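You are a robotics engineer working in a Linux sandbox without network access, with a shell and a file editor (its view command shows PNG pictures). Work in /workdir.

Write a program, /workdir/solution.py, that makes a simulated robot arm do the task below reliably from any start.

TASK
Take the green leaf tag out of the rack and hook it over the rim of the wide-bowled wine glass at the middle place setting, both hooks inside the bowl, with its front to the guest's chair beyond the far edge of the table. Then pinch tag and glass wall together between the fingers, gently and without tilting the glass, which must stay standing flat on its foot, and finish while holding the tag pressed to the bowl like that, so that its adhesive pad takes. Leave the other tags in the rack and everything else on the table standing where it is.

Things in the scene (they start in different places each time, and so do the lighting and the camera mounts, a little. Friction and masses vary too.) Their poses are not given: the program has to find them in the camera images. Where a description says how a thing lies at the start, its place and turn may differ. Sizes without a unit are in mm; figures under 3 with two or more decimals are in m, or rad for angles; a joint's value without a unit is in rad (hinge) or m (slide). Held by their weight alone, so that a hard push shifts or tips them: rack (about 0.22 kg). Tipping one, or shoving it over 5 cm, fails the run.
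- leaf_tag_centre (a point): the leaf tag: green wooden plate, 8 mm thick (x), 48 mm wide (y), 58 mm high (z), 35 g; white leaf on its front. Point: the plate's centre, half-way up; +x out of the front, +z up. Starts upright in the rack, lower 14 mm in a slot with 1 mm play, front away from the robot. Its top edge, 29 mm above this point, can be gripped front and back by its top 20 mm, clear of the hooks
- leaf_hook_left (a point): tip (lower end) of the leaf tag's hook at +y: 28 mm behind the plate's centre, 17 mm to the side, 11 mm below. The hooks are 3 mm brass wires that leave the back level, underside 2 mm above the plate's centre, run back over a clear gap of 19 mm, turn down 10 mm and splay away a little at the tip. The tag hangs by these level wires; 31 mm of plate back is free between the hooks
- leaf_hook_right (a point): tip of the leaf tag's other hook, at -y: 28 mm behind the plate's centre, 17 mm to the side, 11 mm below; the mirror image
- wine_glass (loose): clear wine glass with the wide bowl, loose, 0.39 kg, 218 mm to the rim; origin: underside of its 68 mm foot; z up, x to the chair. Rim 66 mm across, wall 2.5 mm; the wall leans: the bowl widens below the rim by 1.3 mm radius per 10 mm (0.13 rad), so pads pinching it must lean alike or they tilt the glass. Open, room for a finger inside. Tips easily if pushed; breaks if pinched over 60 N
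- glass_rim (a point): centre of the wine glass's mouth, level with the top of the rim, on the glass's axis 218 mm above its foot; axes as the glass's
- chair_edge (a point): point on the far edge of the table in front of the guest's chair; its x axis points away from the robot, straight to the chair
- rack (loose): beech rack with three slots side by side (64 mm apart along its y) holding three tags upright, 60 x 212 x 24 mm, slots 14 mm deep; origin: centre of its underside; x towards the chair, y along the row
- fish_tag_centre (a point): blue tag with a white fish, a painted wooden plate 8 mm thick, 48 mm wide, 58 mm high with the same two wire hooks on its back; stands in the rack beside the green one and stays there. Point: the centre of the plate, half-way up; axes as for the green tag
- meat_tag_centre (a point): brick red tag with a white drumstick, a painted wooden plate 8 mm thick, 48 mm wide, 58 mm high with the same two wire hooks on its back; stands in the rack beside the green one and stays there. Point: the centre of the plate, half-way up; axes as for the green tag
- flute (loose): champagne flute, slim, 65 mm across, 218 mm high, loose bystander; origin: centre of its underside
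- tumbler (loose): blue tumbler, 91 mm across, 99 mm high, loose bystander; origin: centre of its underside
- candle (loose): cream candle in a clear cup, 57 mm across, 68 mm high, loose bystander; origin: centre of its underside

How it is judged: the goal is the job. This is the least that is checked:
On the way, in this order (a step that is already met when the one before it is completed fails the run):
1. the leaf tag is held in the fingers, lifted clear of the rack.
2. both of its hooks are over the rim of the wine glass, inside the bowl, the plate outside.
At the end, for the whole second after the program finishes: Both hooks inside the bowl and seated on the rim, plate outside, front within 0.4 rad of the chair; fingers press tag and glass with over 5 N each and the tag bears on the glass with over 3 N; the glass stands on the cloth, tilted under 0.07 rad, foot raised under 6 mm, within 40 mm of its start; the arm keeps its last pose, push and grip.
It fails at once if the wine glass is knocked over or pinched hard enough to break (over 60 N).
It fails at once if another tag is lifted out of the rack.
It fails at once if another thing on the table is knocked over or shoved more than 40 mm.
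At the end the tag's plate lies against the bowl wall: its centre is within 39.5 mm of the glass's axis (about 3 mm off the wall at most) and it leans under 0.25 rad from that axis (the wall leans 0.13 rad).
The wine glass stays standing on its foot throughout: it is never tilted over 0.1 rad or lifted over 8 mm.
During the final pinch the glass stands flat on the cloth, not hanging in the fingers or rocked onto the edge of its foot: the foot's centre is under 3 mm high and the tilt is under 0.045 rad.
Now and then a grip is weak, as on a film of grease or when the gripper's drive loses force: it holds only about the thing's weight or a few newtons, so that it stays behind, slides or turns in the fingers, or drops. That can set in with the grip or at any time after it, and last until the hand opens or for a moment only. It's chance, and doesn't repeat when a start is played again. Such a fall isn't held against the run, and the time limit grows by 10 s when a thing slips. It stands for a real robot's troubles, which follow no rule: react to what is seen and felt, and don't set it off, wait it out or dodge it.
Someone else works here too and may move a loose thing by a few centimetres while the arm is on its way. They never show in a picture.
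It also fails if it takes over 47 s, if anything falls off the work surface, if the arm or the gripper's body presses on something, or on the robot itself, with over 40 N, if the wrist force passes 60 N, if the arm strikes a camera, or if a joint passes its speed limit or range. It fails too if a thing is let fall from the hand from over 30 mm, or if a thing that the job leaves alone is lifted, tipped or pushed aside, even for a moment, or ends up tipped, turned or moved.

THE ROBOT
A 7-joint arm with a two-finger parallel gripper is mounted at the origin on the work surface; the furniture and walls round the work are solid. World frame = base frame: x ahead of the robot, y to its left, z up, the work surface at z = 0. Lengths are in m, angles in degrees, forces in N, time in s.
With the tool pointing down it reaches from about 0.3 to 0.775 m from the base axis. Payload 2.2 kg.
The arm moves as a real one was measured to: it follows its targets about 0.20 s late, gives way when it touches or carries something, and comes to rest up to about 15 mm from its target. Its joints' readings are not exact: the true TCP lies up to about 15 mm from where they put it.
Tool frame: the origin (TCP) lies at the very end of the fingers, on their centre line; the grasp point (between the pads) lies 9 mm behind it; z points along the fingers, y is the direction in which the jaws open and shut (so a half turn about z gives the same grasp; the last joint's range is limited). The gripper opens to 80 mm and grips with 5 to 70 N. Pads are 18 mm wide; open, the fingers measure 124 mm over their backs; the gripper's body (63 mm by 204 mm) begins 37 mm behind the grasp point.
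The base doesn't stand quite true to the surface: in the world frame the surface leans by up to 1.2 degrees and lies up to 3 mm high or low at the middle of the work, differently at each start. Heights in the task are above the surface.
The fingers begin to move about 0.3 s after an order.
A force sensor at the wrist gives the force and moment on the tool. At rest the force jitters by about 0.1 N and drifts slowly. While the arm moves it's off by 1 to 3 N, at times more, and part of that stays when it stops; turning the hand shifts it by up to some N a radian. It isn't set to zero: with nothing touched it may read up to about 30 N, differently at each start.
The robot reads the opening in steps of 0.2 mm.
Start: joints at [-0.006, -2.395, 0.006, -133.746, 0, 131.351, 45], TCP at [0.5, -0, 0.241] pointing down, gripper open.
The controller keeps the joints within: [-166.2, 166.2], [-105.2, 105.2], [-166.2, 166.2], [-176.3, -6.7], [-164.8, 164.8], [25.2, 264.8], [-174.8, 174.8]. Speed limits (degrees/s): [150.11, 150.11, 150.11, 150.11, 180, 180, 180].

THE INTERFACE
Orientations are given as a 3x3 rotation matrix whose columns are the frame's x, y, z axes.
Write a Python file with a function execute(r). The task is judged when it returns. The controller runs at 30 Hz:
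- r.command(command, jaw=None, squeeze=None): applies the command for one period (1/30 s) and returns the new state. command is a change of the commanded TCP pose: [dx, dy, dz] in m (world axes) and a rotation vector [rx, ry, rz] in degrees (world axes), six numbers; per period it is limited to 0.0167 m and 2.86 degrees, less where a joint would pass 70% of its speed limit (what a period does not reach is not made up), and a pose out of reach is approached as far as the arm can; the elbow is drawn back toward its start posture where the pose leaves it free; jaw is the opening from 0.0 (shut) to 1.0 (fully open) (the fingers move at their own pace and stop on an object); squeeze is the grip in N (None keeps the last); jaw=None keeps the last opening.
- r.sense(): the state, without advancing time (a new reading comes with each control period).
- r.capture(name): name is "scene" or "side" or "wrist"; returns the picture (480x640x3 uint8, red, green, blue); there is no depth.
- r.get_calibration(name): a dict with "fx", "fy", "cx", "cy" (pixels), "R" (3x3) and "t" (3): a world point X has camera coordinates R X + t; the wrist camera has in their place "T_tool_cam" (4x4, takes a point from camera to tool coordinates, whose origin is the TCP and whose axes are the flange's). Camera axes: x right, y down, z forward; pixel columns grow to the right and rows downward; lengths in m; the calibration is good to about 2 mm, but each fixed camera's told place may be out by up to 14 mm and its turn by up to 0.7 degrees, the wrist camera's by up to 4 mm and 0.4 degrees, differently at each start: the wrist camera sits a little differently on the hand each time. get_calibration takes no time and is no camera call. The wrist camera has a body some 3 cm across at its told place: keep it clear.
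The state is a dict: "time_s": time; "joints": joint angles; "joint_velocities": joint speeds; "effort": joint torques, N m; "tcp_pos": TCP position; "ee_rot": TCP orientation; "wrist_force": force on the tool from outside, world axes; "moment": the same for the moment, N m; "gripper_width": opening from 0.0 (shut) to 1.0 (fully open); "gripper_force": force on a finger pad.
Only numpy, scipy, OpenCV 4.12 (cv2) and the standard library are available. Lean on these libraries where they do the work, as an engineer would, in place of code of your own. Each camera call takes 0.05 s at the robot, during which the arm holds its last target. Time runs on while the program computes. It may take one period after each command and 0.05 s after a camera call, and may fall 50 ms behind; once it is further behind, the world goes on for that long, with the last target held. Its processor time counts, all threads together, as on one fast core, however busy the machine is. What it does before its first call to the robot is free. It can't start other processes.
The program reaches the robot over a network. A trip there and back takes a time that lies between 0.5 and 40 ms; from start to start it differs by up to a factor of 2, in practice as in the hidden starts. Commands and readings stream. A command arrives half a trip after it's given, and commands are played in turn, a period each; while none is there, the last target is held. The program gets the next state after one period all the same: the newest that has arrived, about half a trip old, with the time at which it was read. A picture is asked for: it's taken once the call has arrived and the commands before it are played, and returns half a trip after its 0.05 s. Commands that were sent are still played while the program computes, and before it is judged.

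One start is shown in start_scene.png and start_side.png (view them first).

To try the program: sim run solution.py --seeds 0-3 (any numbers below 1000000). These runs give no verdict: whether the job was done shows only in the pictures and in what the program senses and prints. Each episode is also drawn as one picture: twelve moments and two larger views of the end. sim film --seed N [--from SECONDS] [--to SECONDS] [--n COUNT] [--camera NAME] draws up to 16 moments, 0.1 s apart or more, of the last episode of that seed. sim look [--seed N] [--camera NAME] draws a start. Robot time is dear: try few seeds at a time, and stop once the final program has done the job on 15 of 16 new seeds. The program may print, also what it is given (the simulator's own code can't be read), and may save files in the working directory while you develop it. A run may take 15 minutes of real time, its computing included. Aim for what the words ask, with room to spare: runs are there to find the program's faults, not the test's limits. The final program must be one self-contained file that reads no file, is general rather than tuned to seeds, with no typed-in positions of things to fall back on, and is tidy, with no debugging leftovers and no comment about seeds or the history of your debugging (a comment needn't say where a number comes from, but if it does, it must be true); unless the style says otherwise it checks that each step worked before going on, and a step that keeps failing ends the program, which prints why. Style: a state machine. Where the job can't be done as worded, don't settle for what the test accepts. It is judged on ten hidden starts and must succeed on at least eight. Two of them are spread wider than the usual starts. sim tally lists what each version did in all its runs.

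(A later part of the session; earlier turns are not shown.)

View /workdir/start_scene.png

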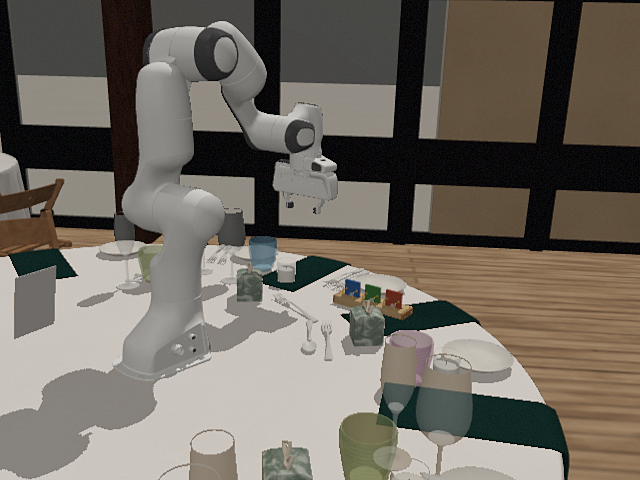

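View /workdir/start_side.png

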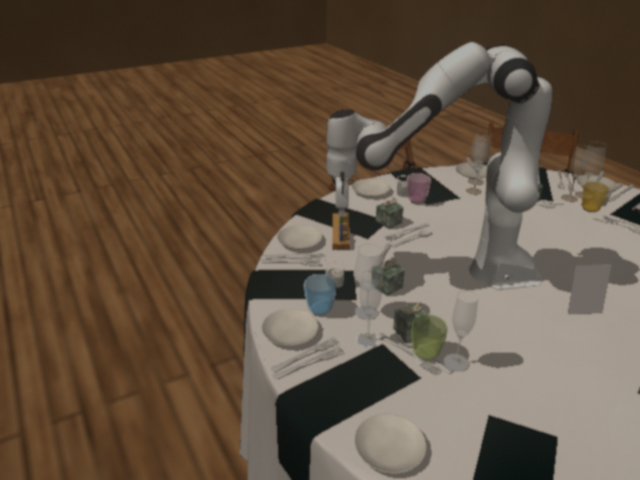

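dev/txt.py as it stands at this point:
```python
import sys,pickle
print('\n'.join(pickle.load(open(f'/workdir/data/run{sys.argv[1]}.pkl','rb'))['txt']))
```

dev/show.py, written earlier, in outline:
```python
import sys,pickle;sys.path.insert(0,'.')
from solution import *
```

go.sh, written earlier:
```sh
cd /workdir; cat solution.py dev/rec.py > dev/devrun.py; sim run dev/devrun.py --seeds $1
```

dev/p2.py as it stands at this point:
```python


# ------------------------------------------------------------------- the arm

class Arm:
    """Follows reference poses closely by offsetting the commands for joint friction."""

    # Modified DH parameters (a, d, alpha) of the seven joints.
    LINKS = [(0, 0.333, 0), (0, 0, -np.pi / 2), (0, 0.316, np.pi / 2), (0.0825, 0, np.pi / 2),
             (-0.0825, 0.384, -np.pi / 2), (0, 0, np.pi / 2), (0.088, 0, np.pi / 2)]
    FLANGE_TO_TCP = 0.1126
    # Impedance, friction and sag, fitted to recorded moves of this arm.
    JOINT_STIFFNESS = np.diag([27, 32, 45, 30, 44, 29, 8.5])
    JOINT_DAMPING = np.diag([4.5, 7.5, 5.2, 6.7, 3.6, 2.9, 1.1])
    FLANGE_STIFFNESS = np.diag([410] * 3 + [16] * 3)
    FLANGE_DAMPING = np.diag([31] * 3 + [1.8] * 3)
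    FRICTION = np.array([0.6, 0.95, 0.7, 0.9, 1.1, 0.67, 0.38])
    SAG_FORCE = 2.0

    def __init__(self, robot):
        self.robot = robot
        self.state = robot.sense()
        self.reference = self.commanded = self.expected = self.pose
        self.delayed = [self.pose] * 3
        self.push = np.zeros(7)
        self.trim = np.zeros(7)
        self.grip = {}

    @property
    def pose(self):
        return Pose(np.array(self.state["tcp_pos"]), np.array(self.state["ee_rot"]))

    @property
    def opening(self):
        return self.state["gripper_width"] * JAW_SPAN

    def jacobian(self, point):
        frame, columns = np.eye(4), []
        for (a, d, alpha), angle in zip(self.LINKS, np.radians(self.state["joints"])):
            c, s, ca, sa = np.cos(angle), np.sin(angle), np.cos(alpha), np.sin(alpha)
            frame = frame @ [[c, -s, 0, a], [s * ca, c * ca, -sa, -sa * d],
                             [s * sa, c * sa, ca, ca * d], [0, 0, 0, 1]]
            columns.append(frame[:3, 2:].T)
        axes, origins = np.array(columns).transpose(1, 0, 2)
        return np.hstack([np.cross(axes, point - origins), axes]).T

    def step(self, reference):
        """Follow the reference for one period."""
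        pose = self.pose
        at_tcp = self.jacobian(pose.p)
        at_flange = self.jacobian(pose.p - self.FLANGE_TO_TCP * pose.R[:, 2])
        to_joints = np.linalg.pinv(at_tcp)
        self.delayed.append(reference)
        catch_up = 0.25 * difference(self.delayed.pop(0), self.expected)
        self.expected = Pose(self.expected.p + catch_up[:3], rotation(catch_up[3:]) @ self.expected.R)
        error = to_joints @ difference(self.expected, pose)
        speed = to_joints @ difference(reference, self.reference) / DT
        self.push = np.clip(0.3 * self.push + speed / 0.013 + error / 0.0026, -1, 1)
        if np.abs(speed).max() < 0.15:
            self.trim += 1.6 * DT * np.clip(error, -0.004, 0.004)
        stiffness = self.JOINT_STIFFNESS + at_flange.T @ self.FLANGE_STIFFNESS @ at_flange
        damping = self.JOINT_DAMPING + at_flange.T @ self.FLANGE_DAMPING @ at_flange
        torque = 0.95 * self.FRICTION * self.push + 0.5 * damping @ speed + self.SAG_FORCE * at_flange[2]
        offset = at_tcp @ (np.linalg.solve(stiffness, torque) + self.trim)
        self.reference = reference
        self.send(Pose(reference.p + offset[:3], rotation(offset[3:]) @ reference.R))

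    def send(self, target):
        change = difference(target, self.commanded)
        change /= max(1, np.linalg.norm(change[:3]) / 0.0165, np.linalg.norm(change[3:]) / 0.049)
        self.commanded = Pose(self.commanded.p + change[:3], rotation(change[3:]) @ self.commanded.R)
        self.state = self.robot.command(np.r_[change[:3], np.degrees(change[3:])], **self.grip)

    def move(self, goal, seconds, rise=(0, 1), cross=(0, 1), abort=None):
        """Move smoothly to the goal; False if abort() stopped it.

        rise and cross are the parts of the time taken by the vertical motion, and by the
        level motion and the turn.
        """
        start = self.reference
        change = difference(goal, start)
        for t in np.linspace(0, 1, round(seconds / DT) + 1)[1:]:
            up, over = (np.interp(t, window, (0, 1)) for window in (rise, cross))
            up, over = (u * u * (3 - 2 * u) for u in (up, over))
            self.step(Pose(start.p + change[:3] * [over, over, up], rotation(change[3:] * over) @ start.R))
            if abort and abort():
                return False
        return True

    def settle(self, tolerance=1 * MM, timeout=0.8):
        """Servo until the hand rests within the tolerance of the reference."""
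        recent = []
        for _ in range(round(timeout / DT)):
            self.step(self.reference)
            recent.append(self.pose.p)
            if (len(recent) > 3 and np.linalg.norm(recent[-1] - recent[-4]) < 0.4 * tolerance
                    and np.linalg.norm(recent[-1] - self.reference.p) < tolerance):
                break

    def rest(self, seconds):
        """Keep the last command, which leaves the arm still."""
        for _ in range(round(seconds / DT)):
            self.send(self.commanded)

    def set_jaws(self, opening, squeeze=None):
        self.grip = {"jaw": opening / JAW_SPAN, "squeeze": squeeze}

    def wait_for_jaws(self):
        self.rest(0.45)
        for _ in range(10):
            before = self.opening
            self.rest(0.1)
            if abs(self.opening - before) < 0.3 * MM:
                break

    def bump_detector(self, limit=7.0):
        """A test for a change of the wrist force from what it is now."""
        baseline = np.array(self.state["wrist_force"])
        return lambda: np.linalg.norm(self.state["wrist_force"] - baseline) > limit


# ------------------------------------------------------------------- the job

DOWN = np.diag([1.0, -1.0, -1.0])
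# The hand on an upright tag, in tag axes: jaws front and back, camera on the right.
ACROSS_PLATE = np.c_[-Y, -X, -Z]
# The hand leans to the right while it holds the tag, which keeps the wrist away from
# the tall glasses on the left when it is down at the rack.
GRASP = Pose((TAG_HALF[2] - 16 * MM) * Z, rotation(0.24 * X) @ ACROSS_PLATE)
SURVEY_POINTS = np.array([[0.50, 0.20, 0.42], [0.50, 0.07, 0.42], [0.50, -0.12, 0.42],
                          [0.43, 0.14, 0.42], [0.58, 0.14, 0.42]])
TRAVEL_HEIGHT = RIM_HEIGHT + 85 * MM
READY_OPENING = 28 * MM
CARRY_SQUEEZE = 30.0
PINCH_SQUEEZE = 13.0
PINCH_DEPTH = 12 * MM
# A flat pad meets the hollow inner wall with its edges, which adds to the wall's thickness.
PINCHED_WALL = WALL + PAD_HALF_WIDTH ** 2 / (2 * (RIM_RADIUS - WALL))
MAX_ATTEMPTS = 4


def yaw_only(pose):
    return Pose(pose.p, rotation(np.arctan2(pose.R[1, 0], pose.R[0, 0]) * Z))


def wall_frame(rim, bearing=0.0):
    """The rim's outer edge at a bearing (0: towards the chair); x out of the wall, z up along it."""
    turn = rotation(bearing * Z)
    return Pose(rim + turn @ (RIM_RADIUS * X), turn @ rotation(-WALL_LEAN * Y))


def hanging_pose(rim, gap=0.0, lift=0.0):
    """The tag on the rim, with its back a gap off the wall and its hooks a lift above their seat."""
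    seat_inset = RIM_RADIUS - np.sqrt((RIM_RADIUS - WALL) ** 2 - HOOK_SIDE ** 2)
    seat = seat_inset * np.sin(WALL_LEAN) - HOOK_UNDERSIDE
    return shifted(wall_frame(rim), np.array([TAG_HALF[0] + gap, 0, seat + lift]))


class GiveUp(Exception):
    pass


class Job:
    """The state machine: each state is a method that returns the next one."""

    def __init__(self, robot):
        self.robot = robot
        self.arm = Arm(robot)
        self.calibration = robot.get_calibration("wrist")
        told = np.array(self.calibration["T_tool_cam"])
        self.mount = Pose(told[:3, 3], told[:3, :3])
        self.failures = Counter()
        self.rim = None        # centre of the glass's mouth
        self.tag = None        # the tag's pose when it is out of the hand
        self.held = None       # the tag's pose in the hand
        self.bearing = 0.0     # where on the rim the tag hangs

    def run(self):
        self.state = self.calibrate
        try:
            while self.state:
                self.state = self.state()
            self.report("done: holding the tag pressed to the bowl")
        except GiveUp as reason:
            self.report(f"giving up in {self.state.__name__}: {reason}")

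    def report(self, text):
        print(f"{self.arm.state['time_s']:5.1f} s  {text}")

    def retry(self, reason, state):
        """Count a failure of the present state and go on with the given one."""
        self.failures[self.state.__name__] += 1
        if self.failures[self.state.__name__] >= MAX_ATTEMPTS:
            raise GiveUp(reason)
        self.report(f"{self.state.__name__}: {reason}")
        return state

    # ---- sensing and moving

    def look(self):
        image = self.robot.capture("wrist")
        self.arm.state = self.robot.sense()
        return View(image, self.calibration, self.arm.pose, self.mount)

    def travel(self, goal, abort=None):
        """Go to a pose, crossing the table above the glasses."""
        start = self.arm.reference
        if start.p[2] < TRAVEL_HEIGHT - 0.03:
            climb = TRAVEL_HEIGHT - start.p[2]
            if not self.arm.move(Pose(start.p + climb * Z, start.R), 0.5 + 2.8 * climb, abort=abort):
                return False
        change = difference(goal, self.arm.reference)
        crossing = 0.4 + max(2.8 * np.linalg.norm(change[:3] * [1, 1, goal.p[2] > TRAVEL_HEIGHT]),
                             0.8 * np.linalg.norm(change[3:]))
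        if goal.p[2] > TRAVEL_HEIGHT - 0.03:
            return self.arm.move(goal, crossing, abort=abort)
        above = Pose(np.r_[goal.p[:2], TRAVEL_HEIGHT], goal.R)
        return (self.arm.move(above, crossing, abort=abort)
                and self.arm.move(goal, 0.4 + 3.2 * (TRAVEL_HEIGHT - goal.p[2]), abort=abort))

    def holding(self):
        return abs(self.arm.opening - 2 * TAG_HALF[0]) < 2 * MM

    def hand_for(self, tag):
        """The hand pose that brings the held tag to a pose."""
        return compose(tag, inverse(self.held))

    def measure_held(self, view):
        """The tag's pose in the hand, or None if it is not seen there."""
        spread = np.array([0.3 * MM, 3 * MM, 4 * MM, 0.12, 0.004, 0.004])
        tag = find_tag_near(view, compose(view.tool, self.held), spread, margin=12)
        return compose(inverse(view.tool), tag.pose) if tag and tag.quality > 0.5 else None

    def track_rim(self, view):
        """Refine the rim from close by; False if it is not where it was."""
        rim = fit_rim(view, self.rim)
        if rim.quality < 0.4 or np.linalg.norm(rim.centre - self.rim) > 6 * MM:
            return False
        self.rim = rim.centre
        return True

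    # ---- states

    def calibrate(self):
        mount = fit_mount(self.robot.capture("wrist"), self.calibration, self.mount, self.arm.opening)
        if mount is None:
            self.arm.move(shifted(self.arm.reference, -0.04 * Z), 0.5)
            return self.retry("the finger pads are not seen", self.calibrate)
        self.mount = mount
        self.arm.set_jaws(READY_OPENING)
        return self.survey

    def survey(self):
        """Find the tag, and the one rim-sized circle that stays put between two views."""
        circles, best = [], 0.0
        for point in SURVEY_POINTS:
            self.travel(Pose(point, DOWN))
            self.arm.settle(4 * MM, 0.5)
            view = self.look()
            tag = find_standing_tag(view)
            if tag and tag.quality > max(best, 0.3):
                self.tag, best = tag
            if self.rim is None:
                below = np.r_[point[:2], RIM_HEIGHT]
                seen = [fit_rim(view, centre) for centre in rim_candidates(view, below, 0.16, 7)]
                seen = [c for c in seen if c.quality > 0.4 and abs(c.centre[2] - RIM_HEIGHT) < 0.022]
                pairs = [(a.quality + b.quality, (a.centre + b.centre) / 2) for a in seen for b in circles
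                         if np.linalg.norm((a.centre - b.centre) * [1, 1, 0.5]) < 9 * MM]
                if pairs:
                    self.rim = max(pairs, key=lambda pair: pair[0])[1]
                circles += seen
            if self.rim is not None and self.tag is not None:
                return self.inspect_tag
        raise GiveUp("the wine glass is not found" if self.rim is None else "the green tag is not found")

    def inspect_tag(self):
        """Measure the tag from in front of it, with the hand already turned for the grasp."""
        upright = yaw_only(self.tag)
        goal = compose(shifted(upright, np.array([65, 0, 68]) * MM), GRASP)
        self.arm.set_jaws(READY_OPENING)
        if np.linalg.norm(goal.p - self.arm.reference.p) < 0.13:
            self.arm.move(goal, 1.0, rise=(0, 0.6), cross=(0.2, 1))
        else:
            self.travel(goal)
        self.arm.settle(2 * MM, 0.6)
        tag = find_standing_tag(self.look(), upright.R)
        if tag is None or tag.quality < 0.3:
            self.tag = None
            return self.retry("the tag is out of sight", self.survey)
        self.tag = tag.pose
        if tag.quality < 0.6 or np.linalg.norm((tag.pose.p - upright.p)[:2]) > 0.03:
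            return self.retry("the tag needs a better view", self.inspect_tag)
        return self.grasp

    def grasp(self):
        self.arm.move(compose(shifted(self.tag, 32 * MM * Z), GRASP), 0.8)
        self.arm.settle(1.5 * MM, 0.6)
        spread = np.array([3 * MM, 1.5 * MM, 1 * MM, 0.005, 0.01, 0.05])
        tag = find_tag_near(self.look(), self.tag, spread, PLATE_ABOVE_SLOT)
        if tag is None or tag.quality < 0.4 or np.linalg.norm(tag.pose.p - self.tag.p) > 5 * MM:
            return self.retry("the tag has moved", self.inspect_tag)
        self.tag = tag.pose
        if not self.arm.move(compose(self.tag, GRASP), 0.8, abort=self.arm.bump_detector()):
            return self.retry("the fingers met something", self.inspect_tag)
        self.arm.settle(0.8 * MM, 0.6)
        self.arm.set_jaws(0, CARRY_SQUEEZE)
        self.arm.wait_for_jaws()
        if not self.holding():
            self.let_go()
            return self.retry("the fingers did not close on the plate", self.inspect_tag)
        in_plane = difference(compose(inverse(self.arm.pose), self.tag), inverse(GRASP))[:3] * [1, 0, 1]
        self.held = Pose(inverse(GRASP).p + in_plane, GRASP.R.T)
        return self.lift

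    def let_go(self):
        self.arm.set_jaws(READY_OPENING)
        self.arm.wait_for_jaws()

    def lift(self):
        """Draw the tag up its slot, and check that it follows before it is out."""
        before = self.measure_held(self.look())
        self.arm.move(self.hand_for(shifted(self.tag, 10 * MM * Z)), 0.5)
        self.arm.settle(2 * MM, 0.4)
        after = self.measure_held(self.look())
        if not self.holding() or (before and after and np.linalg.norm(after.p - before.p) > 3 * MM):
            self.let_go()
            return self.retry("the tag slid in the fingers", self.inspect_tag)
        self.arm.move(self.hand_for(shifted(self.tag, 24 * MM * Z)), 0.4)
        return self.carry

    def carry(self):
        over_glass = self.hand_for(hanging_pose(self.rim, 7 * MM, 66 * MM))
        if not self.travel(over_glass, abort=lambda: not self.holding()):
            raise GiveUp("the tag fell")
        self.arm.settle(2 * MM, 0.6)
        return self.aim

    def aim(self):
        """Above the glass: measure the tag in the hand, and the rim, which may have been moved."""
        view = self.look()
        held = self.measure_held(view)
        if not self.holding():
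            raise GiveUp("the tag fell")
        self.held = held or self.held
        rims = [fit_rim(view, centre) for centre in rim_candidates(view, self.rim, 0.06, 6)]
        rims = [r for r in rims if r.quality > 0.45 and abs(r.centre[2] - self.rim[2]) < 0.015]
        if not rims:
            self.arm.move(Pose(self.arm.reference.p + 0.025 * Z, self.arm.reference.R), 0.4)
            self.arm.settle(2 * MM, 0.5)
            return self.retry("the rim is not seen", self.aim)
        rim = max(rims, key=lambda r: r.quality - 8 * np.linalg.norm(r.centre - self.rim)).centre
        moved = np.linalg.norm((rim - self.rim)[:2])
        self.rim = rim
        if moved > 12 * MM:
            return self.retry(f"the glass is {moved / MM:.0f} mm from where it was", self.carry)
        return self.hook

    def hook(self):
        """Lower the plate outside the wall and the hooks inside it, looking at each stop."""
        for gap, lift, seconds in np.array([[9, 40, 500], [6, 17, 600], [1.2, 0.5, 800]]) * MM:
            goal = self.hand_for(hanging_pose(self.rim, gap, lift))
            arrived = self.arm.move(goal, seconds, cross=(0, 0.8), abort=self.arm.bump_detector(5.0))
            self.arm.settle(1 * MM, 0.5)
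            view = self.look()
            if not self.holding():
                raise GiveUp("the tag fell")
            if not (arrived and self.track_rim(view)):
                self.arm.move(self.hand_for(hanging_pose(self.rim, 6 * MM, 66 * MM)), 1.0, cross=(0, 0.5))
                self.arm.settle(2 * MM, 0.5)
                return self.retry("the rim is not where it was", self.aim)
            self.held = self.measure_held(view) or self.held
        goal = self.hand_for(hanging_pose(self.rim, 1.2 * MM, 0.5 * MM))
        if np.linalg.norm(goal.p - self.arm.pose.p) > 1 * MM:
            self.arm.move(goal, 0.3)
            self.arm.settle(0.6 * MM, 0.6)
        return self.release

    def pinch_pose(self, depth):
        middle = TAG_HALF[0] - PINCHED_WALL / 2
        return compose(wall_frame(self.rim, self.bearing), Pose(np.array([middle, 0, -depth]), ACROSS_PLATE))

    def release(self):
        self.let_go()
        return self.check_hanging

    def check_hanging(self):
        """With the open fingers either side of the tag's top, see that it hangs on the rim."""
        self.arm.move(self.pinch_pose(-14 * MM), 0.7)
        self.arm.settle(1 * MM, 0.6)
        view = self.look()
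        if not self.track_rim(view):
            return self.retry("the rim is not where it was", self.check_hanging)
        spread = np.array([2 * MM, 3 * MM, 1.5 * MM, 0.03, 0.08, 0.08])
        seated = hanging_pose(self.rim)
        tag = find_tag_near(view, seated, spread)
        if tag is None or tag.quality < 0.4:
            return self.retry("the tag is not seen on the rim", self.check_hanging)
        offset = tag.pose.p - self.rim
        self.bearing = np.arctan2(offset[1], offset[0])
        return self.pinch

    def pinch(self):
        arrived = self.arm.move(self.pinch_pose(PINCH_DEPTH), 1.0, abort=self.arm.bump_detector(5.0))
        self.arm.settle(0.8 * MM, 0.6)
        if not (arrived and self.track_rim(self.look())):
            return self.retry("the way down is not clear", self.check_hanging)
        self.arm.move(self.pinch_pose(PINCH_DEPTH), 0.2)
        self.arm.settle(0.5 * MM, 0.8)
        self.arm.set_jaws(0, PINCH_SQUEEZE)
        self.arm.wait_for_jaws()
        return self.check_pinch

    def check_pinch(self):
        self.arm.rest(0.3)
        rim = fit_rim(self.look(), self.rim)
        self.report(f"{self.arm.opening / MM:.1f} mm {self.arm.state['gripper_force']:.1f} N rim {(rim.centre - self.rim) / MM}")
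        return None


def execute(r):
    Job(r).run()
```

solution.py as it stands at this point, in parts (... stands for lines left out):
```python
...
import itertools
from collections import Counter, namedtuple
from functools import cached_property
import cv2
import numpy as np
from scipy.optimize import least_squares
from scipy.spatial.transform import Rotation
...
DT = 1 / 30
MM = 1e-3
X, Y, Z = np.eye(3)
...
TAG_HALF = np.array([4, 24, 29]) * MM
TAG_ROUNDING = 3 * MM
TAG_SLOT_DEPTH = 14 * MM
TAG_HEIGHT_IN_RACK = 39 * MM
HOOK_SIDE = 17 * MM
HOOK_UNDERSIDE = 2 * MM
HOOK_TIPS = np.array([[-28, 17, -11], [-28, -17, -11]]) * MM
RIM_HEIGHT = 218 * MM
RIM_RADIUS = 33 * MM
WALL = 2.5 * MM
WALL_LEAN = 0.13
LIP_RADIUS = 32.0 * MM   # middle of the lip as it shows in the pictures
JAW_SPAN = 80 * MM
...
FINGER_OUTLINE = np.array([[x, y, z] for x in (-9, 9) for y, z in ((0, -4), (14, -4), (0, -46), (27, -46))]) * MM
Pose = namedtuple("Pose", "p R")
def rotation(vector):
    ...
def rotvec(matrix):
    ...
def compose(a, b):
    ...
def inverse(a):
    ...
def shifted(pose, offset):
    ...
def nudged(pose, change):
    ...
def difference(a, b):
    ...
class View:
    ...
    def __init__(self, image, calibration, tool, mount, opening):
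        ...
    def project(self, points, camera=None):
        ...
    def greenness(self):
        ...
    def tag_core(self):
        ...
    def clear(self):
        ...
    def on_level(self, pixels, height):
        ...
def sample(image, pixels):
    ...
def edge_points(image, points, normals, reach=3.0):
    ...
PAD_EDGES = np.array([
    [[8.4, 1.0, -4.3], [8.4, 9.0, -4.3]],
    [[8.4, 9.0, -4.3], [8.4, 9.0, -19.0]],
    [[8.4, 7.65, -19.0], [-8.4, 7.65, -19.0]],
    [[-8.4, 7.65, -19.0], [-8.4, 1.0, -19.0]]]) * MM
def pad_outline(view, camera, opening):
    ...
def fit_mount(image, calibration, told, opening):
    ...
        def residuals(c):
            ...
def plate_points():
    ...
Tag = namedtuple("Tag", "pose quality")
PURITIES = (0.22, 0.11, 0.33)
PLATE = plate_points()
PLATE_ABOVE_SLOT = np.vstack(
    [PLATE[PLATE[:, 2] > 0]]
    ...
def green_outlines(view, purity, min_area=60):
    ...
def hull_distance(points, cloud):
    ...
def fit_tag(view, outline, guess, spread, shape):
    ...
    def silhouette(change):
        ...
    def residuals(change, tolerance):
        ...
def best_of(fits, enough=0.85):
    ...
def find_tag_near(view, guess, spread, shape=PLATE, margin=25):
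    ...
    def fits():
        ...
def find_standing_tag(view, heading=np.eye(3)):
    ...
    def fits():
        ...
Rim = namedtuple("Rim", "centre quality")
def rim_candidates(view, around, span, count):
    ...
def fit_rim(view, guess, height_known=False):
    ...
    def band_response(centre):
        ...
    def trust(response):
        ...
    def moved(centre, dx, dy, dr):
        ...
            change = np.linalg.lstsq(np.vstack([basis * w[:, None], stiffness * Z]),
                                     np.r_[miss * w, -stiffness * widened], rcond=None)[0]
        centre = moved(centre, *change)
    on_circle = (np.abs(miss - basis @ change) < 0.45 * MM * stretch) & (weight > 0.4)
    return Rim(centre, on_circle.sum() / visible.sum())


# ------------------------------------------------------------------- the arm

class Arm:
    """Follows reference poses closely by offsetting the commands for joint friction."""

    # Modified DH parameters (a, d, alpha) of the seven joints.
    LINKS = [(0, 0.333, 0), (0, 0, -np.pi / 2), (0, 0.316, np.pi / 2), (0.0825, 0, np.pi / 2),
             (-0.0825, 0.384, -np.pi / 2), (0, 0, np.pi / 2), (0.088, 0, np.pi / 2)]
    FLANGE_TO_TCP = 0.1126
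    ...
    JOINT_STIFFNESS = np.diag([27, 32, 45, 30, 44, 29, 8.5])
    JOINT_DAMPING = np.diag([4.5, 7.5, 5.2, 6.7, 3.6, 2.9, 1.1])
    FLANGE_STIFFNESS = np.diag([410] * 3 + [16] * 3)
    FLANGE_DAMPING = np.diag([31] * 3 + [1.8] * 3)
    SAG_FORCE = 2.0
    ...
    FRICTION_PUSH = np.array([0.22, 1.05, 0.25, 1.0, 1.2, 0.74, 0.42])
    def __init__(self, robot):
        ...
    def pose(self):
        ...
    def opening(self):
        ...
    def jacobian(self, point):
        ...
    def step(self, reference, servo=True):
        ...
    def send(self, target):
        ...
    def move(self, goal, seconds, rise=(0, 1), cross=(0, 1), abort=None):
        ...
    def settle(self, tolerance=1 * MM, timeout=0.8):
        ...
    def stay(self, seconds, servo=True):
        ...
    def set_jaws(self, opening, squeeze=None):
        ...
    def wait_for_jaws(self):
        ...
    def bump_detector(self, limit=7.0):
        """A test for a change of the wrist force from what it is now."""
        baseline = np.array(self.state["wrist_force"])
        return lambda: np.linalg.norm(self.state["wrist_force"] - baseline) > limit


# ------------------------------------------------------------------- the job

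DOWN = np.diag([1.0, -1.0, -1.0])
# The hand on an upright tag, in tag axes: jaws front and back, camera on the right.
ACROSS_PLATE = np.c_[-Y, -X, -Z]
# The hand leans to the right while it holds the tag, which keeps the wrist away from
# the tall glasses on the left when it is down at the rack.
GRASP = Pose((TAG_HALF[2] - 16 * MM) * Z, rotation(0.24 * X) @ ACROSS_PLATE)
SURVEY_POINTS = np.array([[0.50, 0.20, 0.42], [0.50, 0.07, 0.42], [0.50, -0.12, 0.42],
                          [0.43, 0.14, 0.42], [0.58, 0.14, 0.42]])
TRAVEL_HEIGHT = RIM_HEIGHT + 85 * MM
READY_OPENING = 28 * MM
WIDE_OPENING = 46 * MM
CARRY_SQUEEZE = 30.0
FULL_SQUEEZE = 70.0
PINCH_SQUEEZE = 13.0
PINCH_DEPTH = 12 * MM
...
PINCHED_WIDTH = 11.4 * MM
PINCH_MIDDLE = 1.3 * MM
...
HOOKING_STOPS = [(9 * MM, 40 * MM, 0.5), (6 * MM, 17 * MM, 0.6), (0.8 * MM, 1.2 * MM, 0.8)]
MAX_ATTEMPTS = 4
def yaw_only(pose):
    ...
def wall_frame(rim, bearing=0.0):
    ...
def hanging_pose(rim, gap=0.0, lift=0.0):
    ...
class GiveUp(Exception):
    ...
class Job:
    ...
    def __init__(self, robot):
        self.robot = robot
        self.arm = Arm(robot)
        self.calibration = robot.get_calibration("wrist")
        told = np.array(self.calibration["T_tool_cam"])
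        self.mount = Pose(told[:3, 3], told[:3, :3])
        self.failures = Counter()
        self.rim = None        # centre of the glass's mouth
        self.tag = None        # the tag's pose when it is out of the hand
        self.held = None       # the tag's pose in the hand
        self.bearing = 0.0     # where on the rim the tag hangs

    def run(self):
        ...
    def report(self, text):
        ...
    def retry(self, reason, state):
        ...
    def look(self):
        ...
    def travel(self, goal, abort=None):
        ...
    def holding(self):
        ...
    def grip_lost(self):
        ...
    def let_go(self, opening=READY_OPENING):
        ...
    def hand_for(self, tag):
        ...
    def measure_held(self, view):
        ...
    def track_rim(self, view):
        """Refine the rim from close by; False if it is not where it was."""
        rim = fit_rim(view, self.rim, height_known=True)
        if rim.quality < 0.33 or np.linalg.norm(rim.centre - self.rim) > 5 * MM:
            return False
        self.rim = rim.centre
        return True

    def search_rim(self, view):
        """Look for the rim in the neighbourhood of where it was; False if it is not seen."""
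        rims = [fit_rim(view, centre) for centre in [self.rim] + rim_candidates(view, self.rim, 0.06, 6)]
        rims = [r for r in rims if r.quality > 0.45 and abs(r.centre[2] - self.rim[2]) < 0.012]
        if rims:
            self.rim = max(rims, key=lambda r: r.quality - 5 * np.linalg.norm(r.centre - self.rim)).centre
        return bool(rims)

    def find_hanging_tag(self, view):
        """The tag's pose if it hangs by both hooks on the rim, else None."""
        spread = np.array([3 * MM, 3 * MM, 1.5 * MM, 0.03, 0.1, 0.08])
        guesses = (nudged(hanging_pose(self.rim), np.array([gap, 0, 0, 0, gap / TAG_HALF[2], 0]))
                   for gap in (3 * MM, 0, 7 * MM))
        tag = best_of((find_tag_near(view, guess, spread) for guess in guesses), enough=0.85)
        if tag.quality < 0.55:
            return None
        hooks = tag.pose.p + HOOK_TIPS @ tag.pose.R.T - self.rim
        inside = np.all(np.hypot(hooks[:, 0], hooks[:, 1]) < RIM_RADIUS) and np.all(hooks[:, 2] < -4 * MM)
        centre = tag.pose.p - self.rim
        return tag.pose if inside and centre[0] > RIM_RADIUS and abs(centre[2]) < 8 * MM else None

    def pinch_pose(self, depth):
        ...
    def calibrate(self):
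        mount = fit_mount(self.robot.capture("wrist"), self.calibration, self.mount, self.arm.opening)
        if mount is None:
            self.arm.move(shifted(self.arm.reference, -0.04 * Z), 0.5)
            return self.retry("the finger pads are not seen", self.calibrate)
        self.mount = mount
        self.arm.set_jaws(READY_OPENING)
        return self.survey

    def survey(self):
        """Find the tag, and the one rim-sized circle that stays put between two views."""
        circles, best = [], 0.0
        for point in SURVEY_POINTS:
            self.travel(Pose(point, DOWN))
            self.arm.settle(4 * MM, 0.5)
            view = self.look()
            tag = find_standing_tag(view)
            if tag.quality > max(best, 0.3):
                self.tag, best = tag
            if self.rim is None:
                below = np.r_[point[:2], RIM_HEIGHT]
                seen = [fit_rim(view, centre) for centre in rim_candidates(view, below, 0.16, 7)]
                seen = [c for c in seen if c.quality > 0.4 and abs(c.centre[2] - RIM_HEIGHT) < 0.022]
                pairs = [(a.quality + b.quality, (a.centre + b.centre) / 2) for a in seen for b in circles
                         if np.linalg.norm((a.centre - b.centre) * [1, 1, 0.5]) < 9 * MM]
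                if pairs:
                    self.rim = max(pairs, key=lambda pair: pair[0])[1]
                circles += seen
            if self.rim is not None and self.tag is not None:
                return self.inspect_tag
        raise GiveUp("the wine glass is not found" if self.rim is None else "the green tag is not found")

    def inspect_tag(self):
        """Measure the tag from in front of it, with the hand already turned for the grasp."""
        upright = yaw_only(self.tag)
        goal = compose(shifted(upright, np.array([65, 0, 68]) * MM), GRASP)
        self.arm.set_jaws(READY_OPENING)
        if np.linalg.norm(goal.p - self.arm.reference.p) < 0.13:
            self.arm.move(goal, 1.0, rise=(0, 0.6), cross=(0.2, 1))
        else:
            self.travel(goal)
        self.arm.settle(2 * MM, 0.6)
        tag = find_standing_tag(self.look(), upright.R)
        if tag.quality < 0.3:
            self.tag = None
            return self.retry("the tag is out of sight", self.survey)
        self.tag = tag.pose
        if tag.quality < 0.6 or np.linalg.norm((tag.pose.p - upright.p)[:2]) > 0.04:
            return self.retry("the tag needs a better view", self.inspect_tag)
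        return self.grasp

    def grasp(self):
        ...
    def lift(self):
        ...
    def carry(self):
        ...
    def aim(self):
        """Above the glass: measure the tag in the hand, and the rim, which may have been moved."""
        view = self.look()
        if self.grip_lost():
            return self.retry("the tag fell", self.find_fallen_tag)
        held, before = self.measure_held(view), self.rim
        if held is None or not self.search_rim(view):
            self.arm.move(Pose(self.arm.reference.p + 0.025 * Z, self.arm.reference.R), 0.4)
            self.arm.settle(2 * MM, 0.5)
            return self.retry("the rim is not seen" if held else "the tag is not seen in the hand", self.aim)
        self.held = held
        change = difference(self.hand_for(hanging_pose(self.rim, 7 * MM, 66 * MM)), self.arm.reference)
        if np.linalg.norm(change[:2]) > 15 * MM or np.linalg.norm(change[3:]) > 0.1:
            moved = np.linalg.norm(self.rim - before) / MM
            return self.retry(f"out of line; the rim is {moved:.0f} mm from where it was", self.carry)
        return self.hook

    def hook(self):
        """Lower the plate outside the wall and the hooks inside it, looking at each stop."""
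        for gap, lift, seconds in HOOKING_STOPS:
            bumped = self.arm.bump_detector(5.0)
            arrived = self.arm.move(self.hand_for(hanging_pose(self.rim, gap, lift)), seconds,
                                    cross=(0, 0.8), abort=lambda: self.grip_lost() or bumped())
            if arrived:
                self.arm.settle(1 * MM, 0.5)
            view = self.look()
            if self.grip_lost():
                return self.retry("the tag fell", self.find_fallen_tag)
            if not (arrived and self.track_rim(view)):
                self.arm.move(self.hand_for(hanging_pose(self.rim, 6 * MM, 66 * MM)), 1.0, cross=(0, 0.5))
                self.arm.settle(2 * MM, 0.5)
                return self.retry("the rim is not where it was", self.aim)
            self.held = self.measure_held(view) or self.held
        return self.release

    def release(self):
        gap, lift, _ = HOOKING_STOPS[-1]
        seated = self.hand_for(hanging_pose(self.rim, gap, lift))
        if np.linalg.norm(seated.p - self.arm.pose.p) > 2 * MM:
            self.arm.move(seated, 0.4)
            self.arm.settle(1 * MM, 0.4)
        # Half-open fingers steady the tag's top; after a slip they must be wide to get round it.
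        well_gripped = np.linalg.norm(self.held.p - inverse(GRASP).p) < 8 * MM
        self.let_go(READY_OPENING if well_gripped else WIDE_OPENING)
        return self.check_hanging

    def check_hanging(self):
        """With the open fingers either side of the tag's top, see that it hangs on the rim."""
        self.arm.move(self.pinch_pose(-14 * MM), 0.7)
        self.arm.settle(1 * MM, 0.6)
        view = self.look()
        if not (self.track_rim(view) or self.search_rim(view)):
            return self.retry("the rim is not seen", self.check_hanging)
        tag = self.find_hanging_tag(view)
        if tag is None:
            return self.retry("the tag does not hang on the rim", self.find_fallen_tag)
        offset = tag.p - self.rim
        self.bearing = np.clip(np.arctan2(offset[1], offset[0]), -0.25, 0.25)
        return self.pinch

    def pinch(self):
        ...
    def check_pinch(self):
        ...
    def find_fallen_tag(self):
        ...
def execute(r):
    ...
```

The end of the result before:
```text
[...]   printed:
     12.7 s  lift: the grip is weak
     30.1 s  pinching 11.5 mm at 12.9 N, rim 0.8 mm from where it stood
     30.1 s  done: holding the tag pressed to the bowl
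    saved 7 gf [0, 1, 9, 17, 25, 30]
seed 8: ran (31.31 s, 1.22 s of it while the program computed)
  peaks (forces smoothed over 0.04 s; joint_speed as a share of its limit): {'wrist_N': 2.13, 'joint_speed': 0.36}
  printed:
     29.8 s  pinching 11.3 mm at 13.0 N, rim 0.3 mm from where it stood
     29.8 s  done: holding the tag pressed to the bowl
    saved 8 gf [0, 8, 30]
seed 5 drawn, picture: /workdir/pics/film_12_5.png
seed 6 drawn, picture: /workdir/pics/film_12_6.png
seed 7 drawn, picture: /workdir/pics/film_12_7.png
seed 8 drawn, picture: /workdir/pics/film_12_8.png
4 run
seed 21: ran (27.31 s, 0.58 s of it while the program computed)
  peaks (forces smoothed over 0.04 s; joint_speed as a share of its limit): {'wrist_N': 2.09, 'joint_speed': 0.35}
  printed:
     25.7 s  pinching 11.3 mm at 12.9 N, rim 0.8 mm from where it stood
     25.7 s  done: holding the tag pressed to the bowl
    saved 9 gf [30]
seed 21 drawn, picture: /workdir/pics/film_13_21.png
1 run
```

```bash
cd /workdir; python3 dev/txt.py 5; python3 dev/txt.py 8 | head -50; python3 dev/txt.py 7 | sed -n 14,40p; cat > dev/full.py <<'E'
import sys;sys.path.insert(0,'dev')
from show import *
o=[]
for a in sys.argv[1:]:
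    n,ii=a.split(':');L,V=load(n);o+=[V[int(i)].image[:,:,::-1] for i in ii.split(',')]
while len(o)%3:o.append(o[0]*0)
cv2.imwrite('a.png',np.vstack([np.hstack(o[i:i+3]) for i in range(0,len(o),3)]))
E
python3 dev/full.py 5:0,1,3,4 8:0,1
```

View /workdir/a.png

```text
0 2.1 survey err [-0.3 -2.1  0.2 -0.  -0.2 -0. ] F [  4.5 -17.4  -2.9] w 28.0 gf 0.0
     tag None
     rim [503.4 225.  204.8] 0.88
     rim [358.4 325.1 203.7] 0.60
     rim [579.  264.6 174.7] 0.49
     rim [384.1 324.4 161. ] 0.51
     rim [406.4 251.1 209.2] 0.61
     rim [510.8 220.9 227.7] 0.72
1 3.6 survey err [ 0.2 -0.2 -0.7  0.   0.  -0.1] F [  3.5 -17.7  -3.9] w 28.0 gf 0.0
     tag None
     rim [500.5 194.7 198.8] 0.85
     rim [507.8 180.9 209.1] 0.51
     rim [517.9 180.6 182.9] 0.42
2 5.0 survey err [ 0.   2.1 -1.5  0.   0.1  0. ] F [  4.5 -16.4  -3.6] w 28.0 gf 0.0
     tag [ 446.1 -337.1   37.8] [  0.1  -0.5 -14.3] 0.98
     rim [524.1 -60.8 212.1] 0.41
     rim [556.2 -34.5 187. ] 0.42
     rim [409.1 -26.6 228.7] 0.43
3 7.0 survey err [ 0.3 -0.6 -0.4  0.   0.  -0.1] F [  3.9 -17.3  -3.8] w 28.0 gf 0.0
     tag None
     rim [485.5 211.2 206. ] 0.83
     rim [353.2 296.  226.5] 0.58
     rim [489.4 192.7 163.2] 0.64
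4 8.6 survey err [-0.1  0.6 -0.5  0.   0.  -0. ] F [  3.5 -17.2  -3.9] w 28.0 gf 0.0
     tag None
     rim [674.5  86.6 230. ] 0.98
     rim [523.5 210.  204. ] 0.76
     rim [669.9  97.3 245.9] 0.69
     rim [532.7 204.4 204.1] 0.41
     rim [674.6  81.7 219.9] 0.46
>>>> giving up in survey: the wine glass is not found
0 2.1 survey err [-0.3 -2.1  0.2 -0.  -0.2 -0. ] F [-0.1  1.1 12.1] w 28.0 gf 0.0
     tag [ 490.8 -106.1   39.6] [ 0.1 -1.1 -0.9] 0.95
     rim [561.7 182.7 248.5] 0.52
     rim [504.6 269.  198.1] 0.86
     rim [516.8 251.3 165.2] 0.63
     rim [361.  323.1 202.3] 0.73
     rim [504.6 269.  198.1] 0.86
     rim [516.1 249.5 251.2] 0.48
1 3.7 survey err [ 0.2 -0.2 -0.7  0.   0.  -0.1] F [ 0.   0.7 12.3] w 28.0 gf 0.0
     tag [ 488.  -103.6   36.2] [-0.  -1.3 -0.1] 0.97
     rim [503.6 234.7 198.7] 0.84
     rim [514.3 210.4 159.4] 0.62
     rim [555.7 181.7 223.3] 0.70
     rim [561.3 149.6 231.9] 0.50
2 5.1 survey err [ 0.   2.  -1.5  0.   0.1  0. ] F [-0.3  1.2 12.9] w 28.0 gf 0.0
     tag [483.  -99.9  34.3] [-0.1  0.6  0.9] 0.92
     rim [525.  -20.6 174.1] 0.46
     rim [ 550.1 -182.8  225.6] 0.43
3 7.0 survey err [ 0.4 -0.5 -0.4  0.   0.  -0.1] F [-0.1  1.4 11.9] w 28.0 gf 0.0
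     tag [ 491.7 -102.6   40.6] [ 0.1 -0.8  0.8] 0.92
     rim [486.8 256.6 197.5] 0.88
     rim [339.8 311.4 198.8] 0.78
     rim [493.8 233.4 166. ] 0.69
     rim [489.3 242.5 214.3] 0.42
     rim [545.  169.2 235.8] 0.61
     rim [491.1 237.2 235.3] 0.47
4 8.6 survey err [-0.1  0.6 -0.5  0.1  0.   0. ] F [-0.3  0.7 12.5] w 28.0 gf 0.0
     tag [ 486.4 -105.8   35.3] [-0.1 -0.6 -0.7] 0.97
     rim [525.2 252.5 199.4] 0.77
     rim [558.1 182.8 224. ] 0.93
     rim [540.7 233.  159.8] 0.73
     rim [581.8 168.  228.4] 0.57
     rim [537.3 235.4 234.4] 0.42
5 12.2 inspect_tag err [ 0.6  1.2  1.2  0.1 -0.1 -0. ] F [-0.7  2.2 12.8] w 28.0 gf 0.0
     tag [482.  -82.4  39.1] [-0.6 -0.7  3.3] 0.83
6 13.3 grasp err [ 0.8  0.4  1.   0.   0.1 -0.1] F [ 0.1  2.3 12.4] w 28.0 gf 0.0
     tag [485.2 -80.4  41.4] [-0.6  0.1  2.4] 0.88
7 15.5 grasp err [ 0.3 -0.3  0.6  0.1 -0.  -0.1] F [-0.5  2.2 12.4] w 7.8 gf 30.0
     tag [485.6 -82.4  44. ] [-1.8  0.1  2.4] 0.86
     held [ 0.1 -1.8  2. ] [-1.3  0.   0.1]
8 16.3 lift err [ 0.3 -0.6  0.3 -0.  -0.  -0.1] F [-0.4  1.6 12.4] w 7.8 gf 30.0
     tag [485.8 -81.9  53.3] [-1.8  0.2  2.6] 0.94
     held [ 0.2 -1.1  1.6] [-1.1  0.1  0.2]
9 19.8 aim err [ 0.1 -2.8 -0.5 -0.1  0.1 -0.1] F [-0.7  2.2 12.2] w 7.8 gf 30.0
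     tag [592.5 179.8 288.9] [ 0.  -7.3 -0.1] 0.98
     held [ 0.2 -0.7  1.4] [-1.   0.2  0.2]
     rim [601.1 167.4 229.9] 0.78
     rim [553.2 191.9 222.3] 0.75
     rim [600.9 165.3 225.4] 0.46
     rim [512.2 221.2 196.8] 0.48
     rim [503.4 187.7 225.4] 0.53
     rim [499.3 183.3 167.9] 0.52
2 7.4 inspect_tag err [ 0.5  1.1  0.8  0.2 -0.  -0. ] F [  4.3 -13.8   1.6] w 28.0 gf 0.0
     tag [484.7 -85.4  42.3] [-1.  -2.2 -5.5] 0.86
3 8.5 grasp err [ 0.7  0.2  0.9  0.   0.1 -0.2] F [  4.4 -14.4   1.6] w 28.0 gf 0.0
     tag [485.7 -83.3  44.3] [-0.9 -1.5 -8.1] 0.92
4 10.6 grasp err [ 0.5  0.   0.7  0.2 -0.  -0.2] F [  3.8 -14.3   0.9] w 7.8 gf 17.3
     tag [486.7 -81.2  43.4] [-1.3 -1.5 -8.4] 0.89
     held [ 0.1  2.1 -1.6] [-0.5 -0.1 -0. ]
5 11.4 lift err [ 0.3 -0.2  0.3  0.  -0.  -0.1] F [  3.9 -14.7   0.7] w 7.8 gf 17.1
     tag [486.5 -80.1  52.5] [-1.2 -1.5 -8.3] 0.92
     held [ 0.2  3.3 -2.1] [-0.3 -0.   0. ]
>>>> lift: the grip is weak
6 14.2 inspect_tag err [-0.7 -0.4 -0.8  0.   0.  -0. ] F [  3.8 -14.5   1.4] w 28.0 gf 0.0
     tag [485.7 -85.5  42.1] [-1.1 -2.8 -6.9] 0.85
7 15.6 grasp err [ 0.5 -0.3  0.4 -0.1  0.   0.1] F [  3.5 -14.8   1.5] w 28.0 gf 0.0
     tag [485.3 -83.1  44.3] [-1.  -1.5 -8.9] 0.92
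8 17.7 grasp err [ 0.1  0.6  0.2  0.1 -0.   0.1] F [  4.1 -14.7   0.8] w 7.8 gf 30.0
     tag [485.9 -80.5  43.1] [-0.9 -1.7 -8.6] 0.86
     held [ 0.2  2.1 -1.3] [ 0.  -0.2  0.1]
9 18.5 lift err [ 0.4 -0.1  0.5  0.  -0.1 -0.1] F [  3.8 -14.3   1. ] w 7.8 gf 30.0
     tag [486.2 -80.2  53. ] [-0.8 -1.7 -8.8] 0.93
     held [ 0.2  3.  -1.7] [ 0.2 -0.1  0.2]
10 21.8 aim err [-0.3 -1.6 -0.6  0.   0.1 -0.1] F [  4.1 -14.4   0.9] w 7.8 gf 30.0
     tag [501.9 121.4 296.8] [-0.1 -7.3 -0.1] 0.97
     held [ 0.3  3.4 -2. ] [ 0.1 -0.1  0.1]
     rim [460.4 131.8 224.3] 0.70
```

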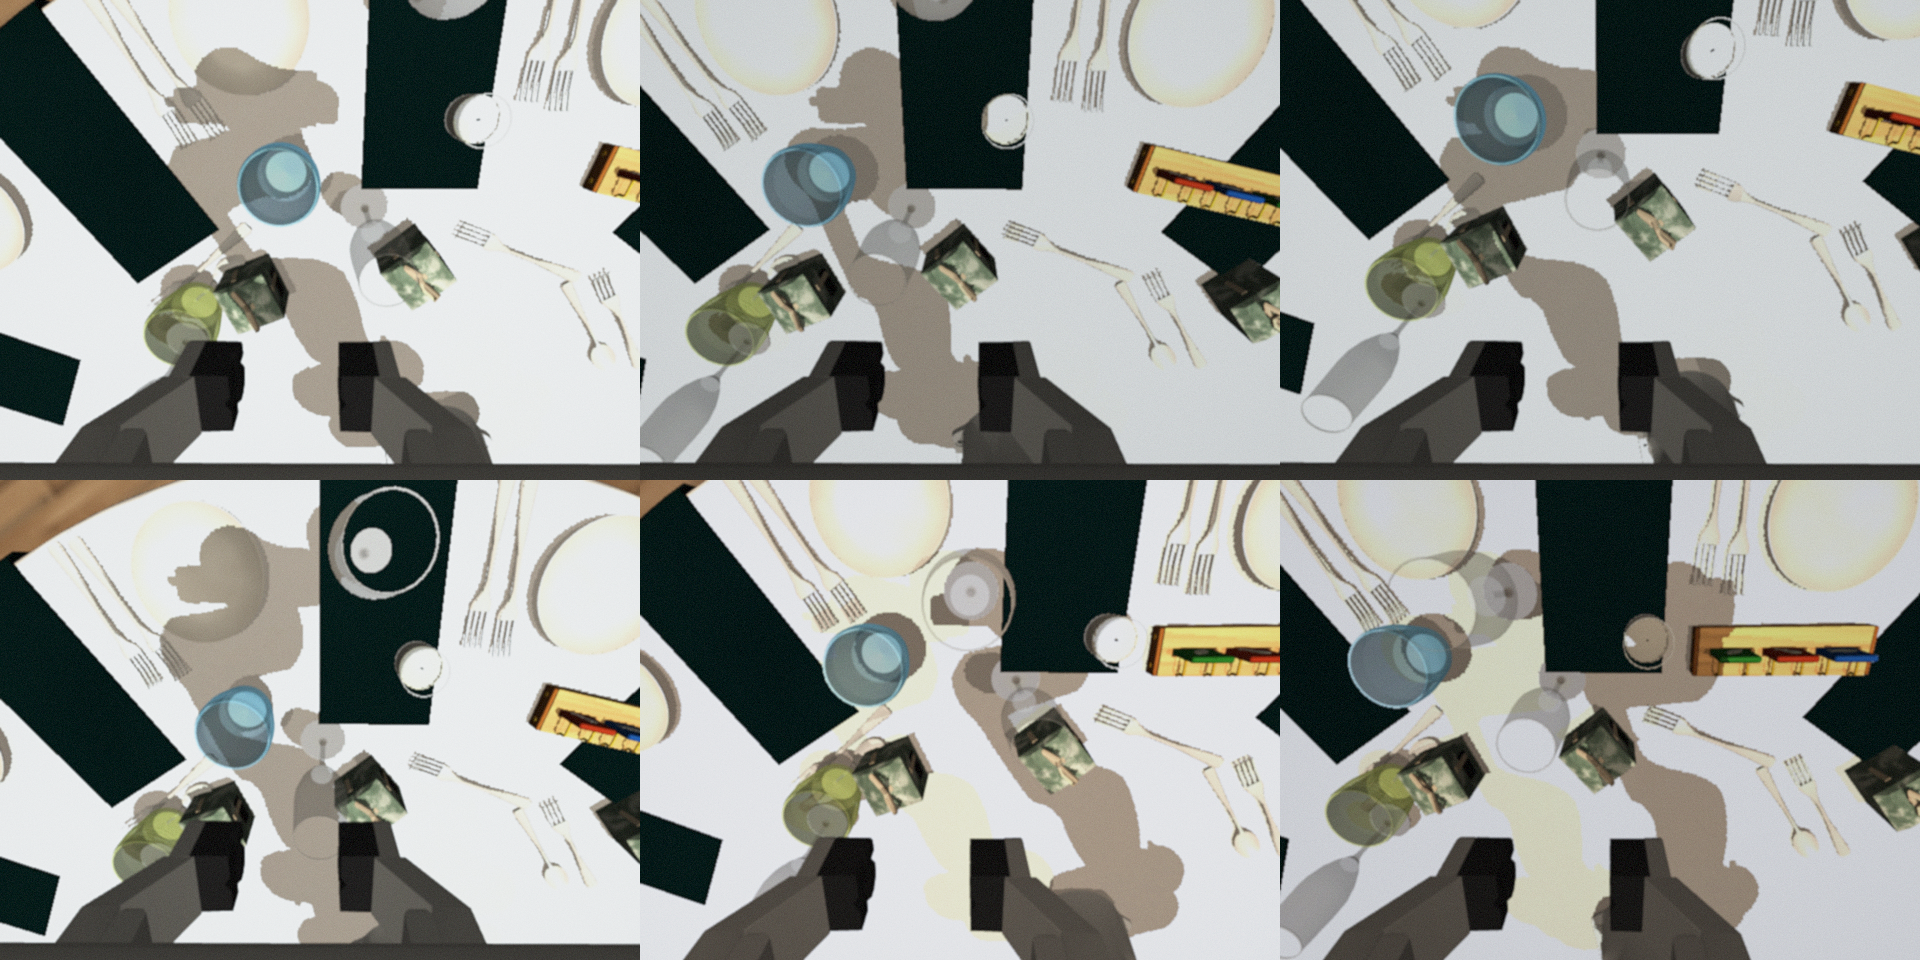

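```bash
cd /workdir; python3 - <<'E'
s=open('solution.py').read()
def rep(a,b):
    global s
    assert s.count(a)>=1,a
    s=s.replace(a,b)
rep('''

# ------------------------------------------------------------------- the arm''','''

def rim_near(view, guess, span):
    """The best rim within span of the guess, at about its height."""
    rims = [fit_rim(view, centre) for centre in [guess] + rim_candidates(view, guess, span, 2)]
    rims = [r for r in rims if np.linalg.norm((r.centre - guess) * [1, 1, 0.8]) < span]
    return max(rims, key=lambda r: r.quality, default=Rim(guess, 0.0))


def rim_in_both(views, around, span):
    """The centre of the rim-sized circle that is in the same place in two views, or None.

    Plates and tumblers can look as large as the rim, but their seeming place shifts.
    """
    best = Rim(None, 1.0)
    for view, other in (views, views[::-1]):
        for centre in rim_candidates(view, around, span, 6):
            rim = fit_rim(view, centre)
            if rim.quality > 0.5 and abs(rim.centre[2] - around[2]) < 22 * MM:
                twin = rim_near(other, rim.centre, 10 * MM)
                if twin.quality > 0.4 and rim.quality + twin.quality > best.quality:
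                    best = Rim((rim.centre + twin.centre) / 2, rim.quality + twin.quality)
        if best.quality > 1.35:
            break
    return best.centre


# ------------------------------------------------------------------- the arm''')
a=s.index('SURVEY_POINTS =');b=s.index('TRAVEL_HEIGHT =')
s=s[:a]+'''# Places from which the wrist camera overlooks the table in front of the robot.
OVERLOOK = rotation(-0.1 * Y) @ DOWN
GLASS_LOOKOUTS = np.array([[0.58, 0.19, 0.42], [0.58, 0.08, 0.42], [0.47, 0.08, 0.40], [0.47, 0.19, 0.40],
                           [0.55, 0.27, 0.40], [0.63, 0.16, 0.38], [0.63, 0.03, 0.38], [0.52, -0.03, 0.40]])
TAG_LOOKOUTS = np.array([[0.53, -0.15, 0.36], [0.50, -0.32, 0.32], [0.50, 0.02, 0.32]])
'''+s[b:]
a=s.index('    def search_rim');b=s.index('    def find_hanging_tag')
s=s[:a]+'''    def look_from(self, pose):
        self.travel(pose)
        self.arm.settle(4 * MM, 0.5)
        return self.look()

'''+s[b:]
rep('''        self.arm.set_jaws(READY_OPENING)
        return self.survey
''','''        return self.find_glass
''')
a=s.index('    def survey(self)');b=s.index('    def inspect_tag')
s=s[:a]+'''    def find_glass(self):
        view = self.look_from(Pose(GLASS_LOOKOUTS[0], OVERLOOK))
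        for point in GLASS_LOOKOUTS[1:]:
            earlier, view = view, self.look_from(Pose(point, OVERLOOK))
            below = np.r_[(earlier.tool.p + view.tool.p)[:2] / 2 - [0.02, 0], RIM_HEIGHT]
            self.rim = rim_in_both((view, earlier), below, 0.17)
            if self.rim is not None:
                return self.find_tag
        raise GiveUp("the wine glass is not found")

    def find_tag(self):
        views = itertools.chain([self.look()], (self.look_from(Pose(p, OVERLOOK)) for p in TAG_LOOKOUTS))
        tag = best_of(map(find_standing_tag, views), enough=0.55)
        if tag.quality < 0.3:
            raise GiveUp("the green tag is not found")
        self.tag = tag.pose
        return self.inspect_tag

'''+s[b:]
rep('''            self.tag = None
            return self.retry("the tag is out of sight", self.survey)''','''            return self.retry("the tag is out of sight", self.find_tag)''')
a=s.index('        held, before = self.measure_held(view)');b=s.index('    def hook(self)')
s=s[:a]+'''        held = self.measure_held(view)
        if held is None:
            self.arm.move(Pose(self.arm.reference.p + 0.02 * Z, self.arm.reference.R), 0.4)
            self.arm.settle(2 * MM, 0.5)
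            return self.retry("the tag is not seen in the hand", self.aim)
        self.held = held
        rim = rim_near(view, self.rim, 18 * MM)
        if rim.quality < 0.5:
            return self.retry("the rim is not where it was", self.refind_glass)
        self.rim = rim.centre
        change = difference(self.hand_for(hanging_pose(self.rim, 7 * MM, 66 * MM)), self.arm.reference)
        if np.linalg.norm(change[:2]) > 15 * MM or np.linalg.norm(change[3:]) > 0.1:
            return self.retry("the tag is out of line with the rim", self.carry)
        return self.hook

    def refind_glass(self):
        """Look round the glass's last place from two sides."""
        above = self.hand_for(hanging_pose(self.rim, 0, 0.11 + 0.02 * self.failures["refind_glass"]))
        views = [self.look_from(Pose(above.p + side * X, above.R)) for side in (-0.03, 0.03)]
        rim = rim_in_both(views, self.rim, 0.08)
        if rim is None:
            return self.retry("the wine glass is not found", self.refind_glass)
        self.rim = rim
        return self.carry

'''+s[b:]
rep('''                self.arm.settle(2 * MM, 0.5)
                return self.retry("the rim is not where it was", self.aim)''','''                return self.retry("the rim is not where it was", self.refind_glass)''')
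rep('''        if not (self.track_rim(view) or self.search_rim(view)):
            return self.retry("the rim is not seen", self.check_hanging)
''','''        if not self.track_rim(view):
            rim = rim_near(view, self.rim, 20 * MM)
            self.rim = rim.centre if rim.quality > 0.45 else self.rim
            return self.retry("the rim is not where it was", self.check_hanging)
''')
open('solution.py','w').write(s)
E
sed -i "s/'survey'/'find_glass'/g" dev/show.py; sh dev/go.sh 5; sh dev/go.sh 9-14
```

```text
seed 5: ran (26.41 s, 0.5 s of it while the program computed)
  peaks (forces smoothed over 0.04 s; joint_speed as a share of its limit): {'wrist_N': 2.22, 'joint_speed': 0.3}
  printed:
     24.9 s  pinching 11.3 mm at 12.9 N, rim 0.9 mm from where it stood
     24.9 s  done: holding the tag pressed to the bowl
    saved 10 gf [0, 9, 30]
seed 5 drawn, picture: /workdir/pics/film_14_5.png
1 run
seed 9: ran (20.93 s, 0.94 s of it while the program computed)
  peaks (forces smoothed over 0.04 s; joint_speed as a share of its limit): {'wrist_N': 2.21, 'joint_speed': 0.3}
  printed:
     10.4 s  grasp: the tag has moved
     13.4 s  grasp: the tag has moved
     16.3 s  grasp: the tag has moved
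     19.3 s  giving up in grasp: the tag has moved
    saved 12 gf []
seed 10: ran (27.0 s, 0.55 s of it while the program computed)
  peaks (forces smoothed over 0.04 s; joint_speed as a share of its limit): {'wrist_N': 2.23, 'joint_speed': 0.3}
  printed:
     25.4 s  pinching 11.3 mm at 12.0 N, rim 0.6 mm from where it stood
     25.4 s  done: holding the tag pressed to the bowl
    saved 13 gf [30]
seed 11: ran (41.05 s, 3.18 s of it while the program computed)
  peaks (forces smoothed over 0.04 s; joint_speed as a share of its limit): {'wrist_N': 2.2, 'joint_speed': 0.66}
  printed:
     23.9 s  aim: the rim is not where it was
     39.5 s  pinching 11.3 mm at 12.3 N, rim 0.6 mm from where it stood
     39.5 s  done: holding the tag pressed to the bowl
    saved 14 gf [30]
seed 12: ran (25.42 s, 0.46 s of it while the program computed)
  peaks (forces smoothed over 0.04 s; joint_speed as a share of its limit): {'wrist_N': 2.15, 'joint_speed': 0.31}
  printed:
     23.8 s  pinching 11.3 mm at 12.9 N, rim 0.7 mm from where it stood
     23.8 s  done: holding the tag pressed to the bowl
    saved 11 gf [0, 30]
seed 13: ran (26.64 s, 0.77 s of it while the program computed)
  peaks (forces smoothed over 0.04 s; joint_speed as a share of its limit): {'wrist_N': 2.22, 'joint_speed': 0.31}
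  printed:
     25.1 s  pinching 11.3 mm at 12.9 N, rim 0.4 mm from where it stood
     25.1 s  done: holding the tag pressed to the bowl
    saved 15 gf [30]
seed 14: ran (29.46 s, 1.38 s of it while the program computed)
  peaks (forces smoothed over 0.04 s; joint_speed as a share of its limit): {'wrist_N': 2.19, 'joint_speed': 0.47}
  printed:
     27.9 s  pinching 11.3 mm at 12.3 N, rim 0.1 mm from where it stood
     27.9 s  done: holding the tag pressed to the bowl
    saved 16 gf [0, 8, 30]
seed 9 drawn, picture: /workdir/pics/film_20_9.png
seed 10 drawn, picture: /workdir/pics/film_20_10.png
seed 11 drawn, picture: /workdir/pics/film_20_11.png
seed 12 drawn, picture: /workdir/pics/film_20_12.png
seed 13 drawn, picture: /workdir/pics/film_20_13.png
seed 14 drawn, picture: /workdir/pics/film_20_14.png
6 run
```

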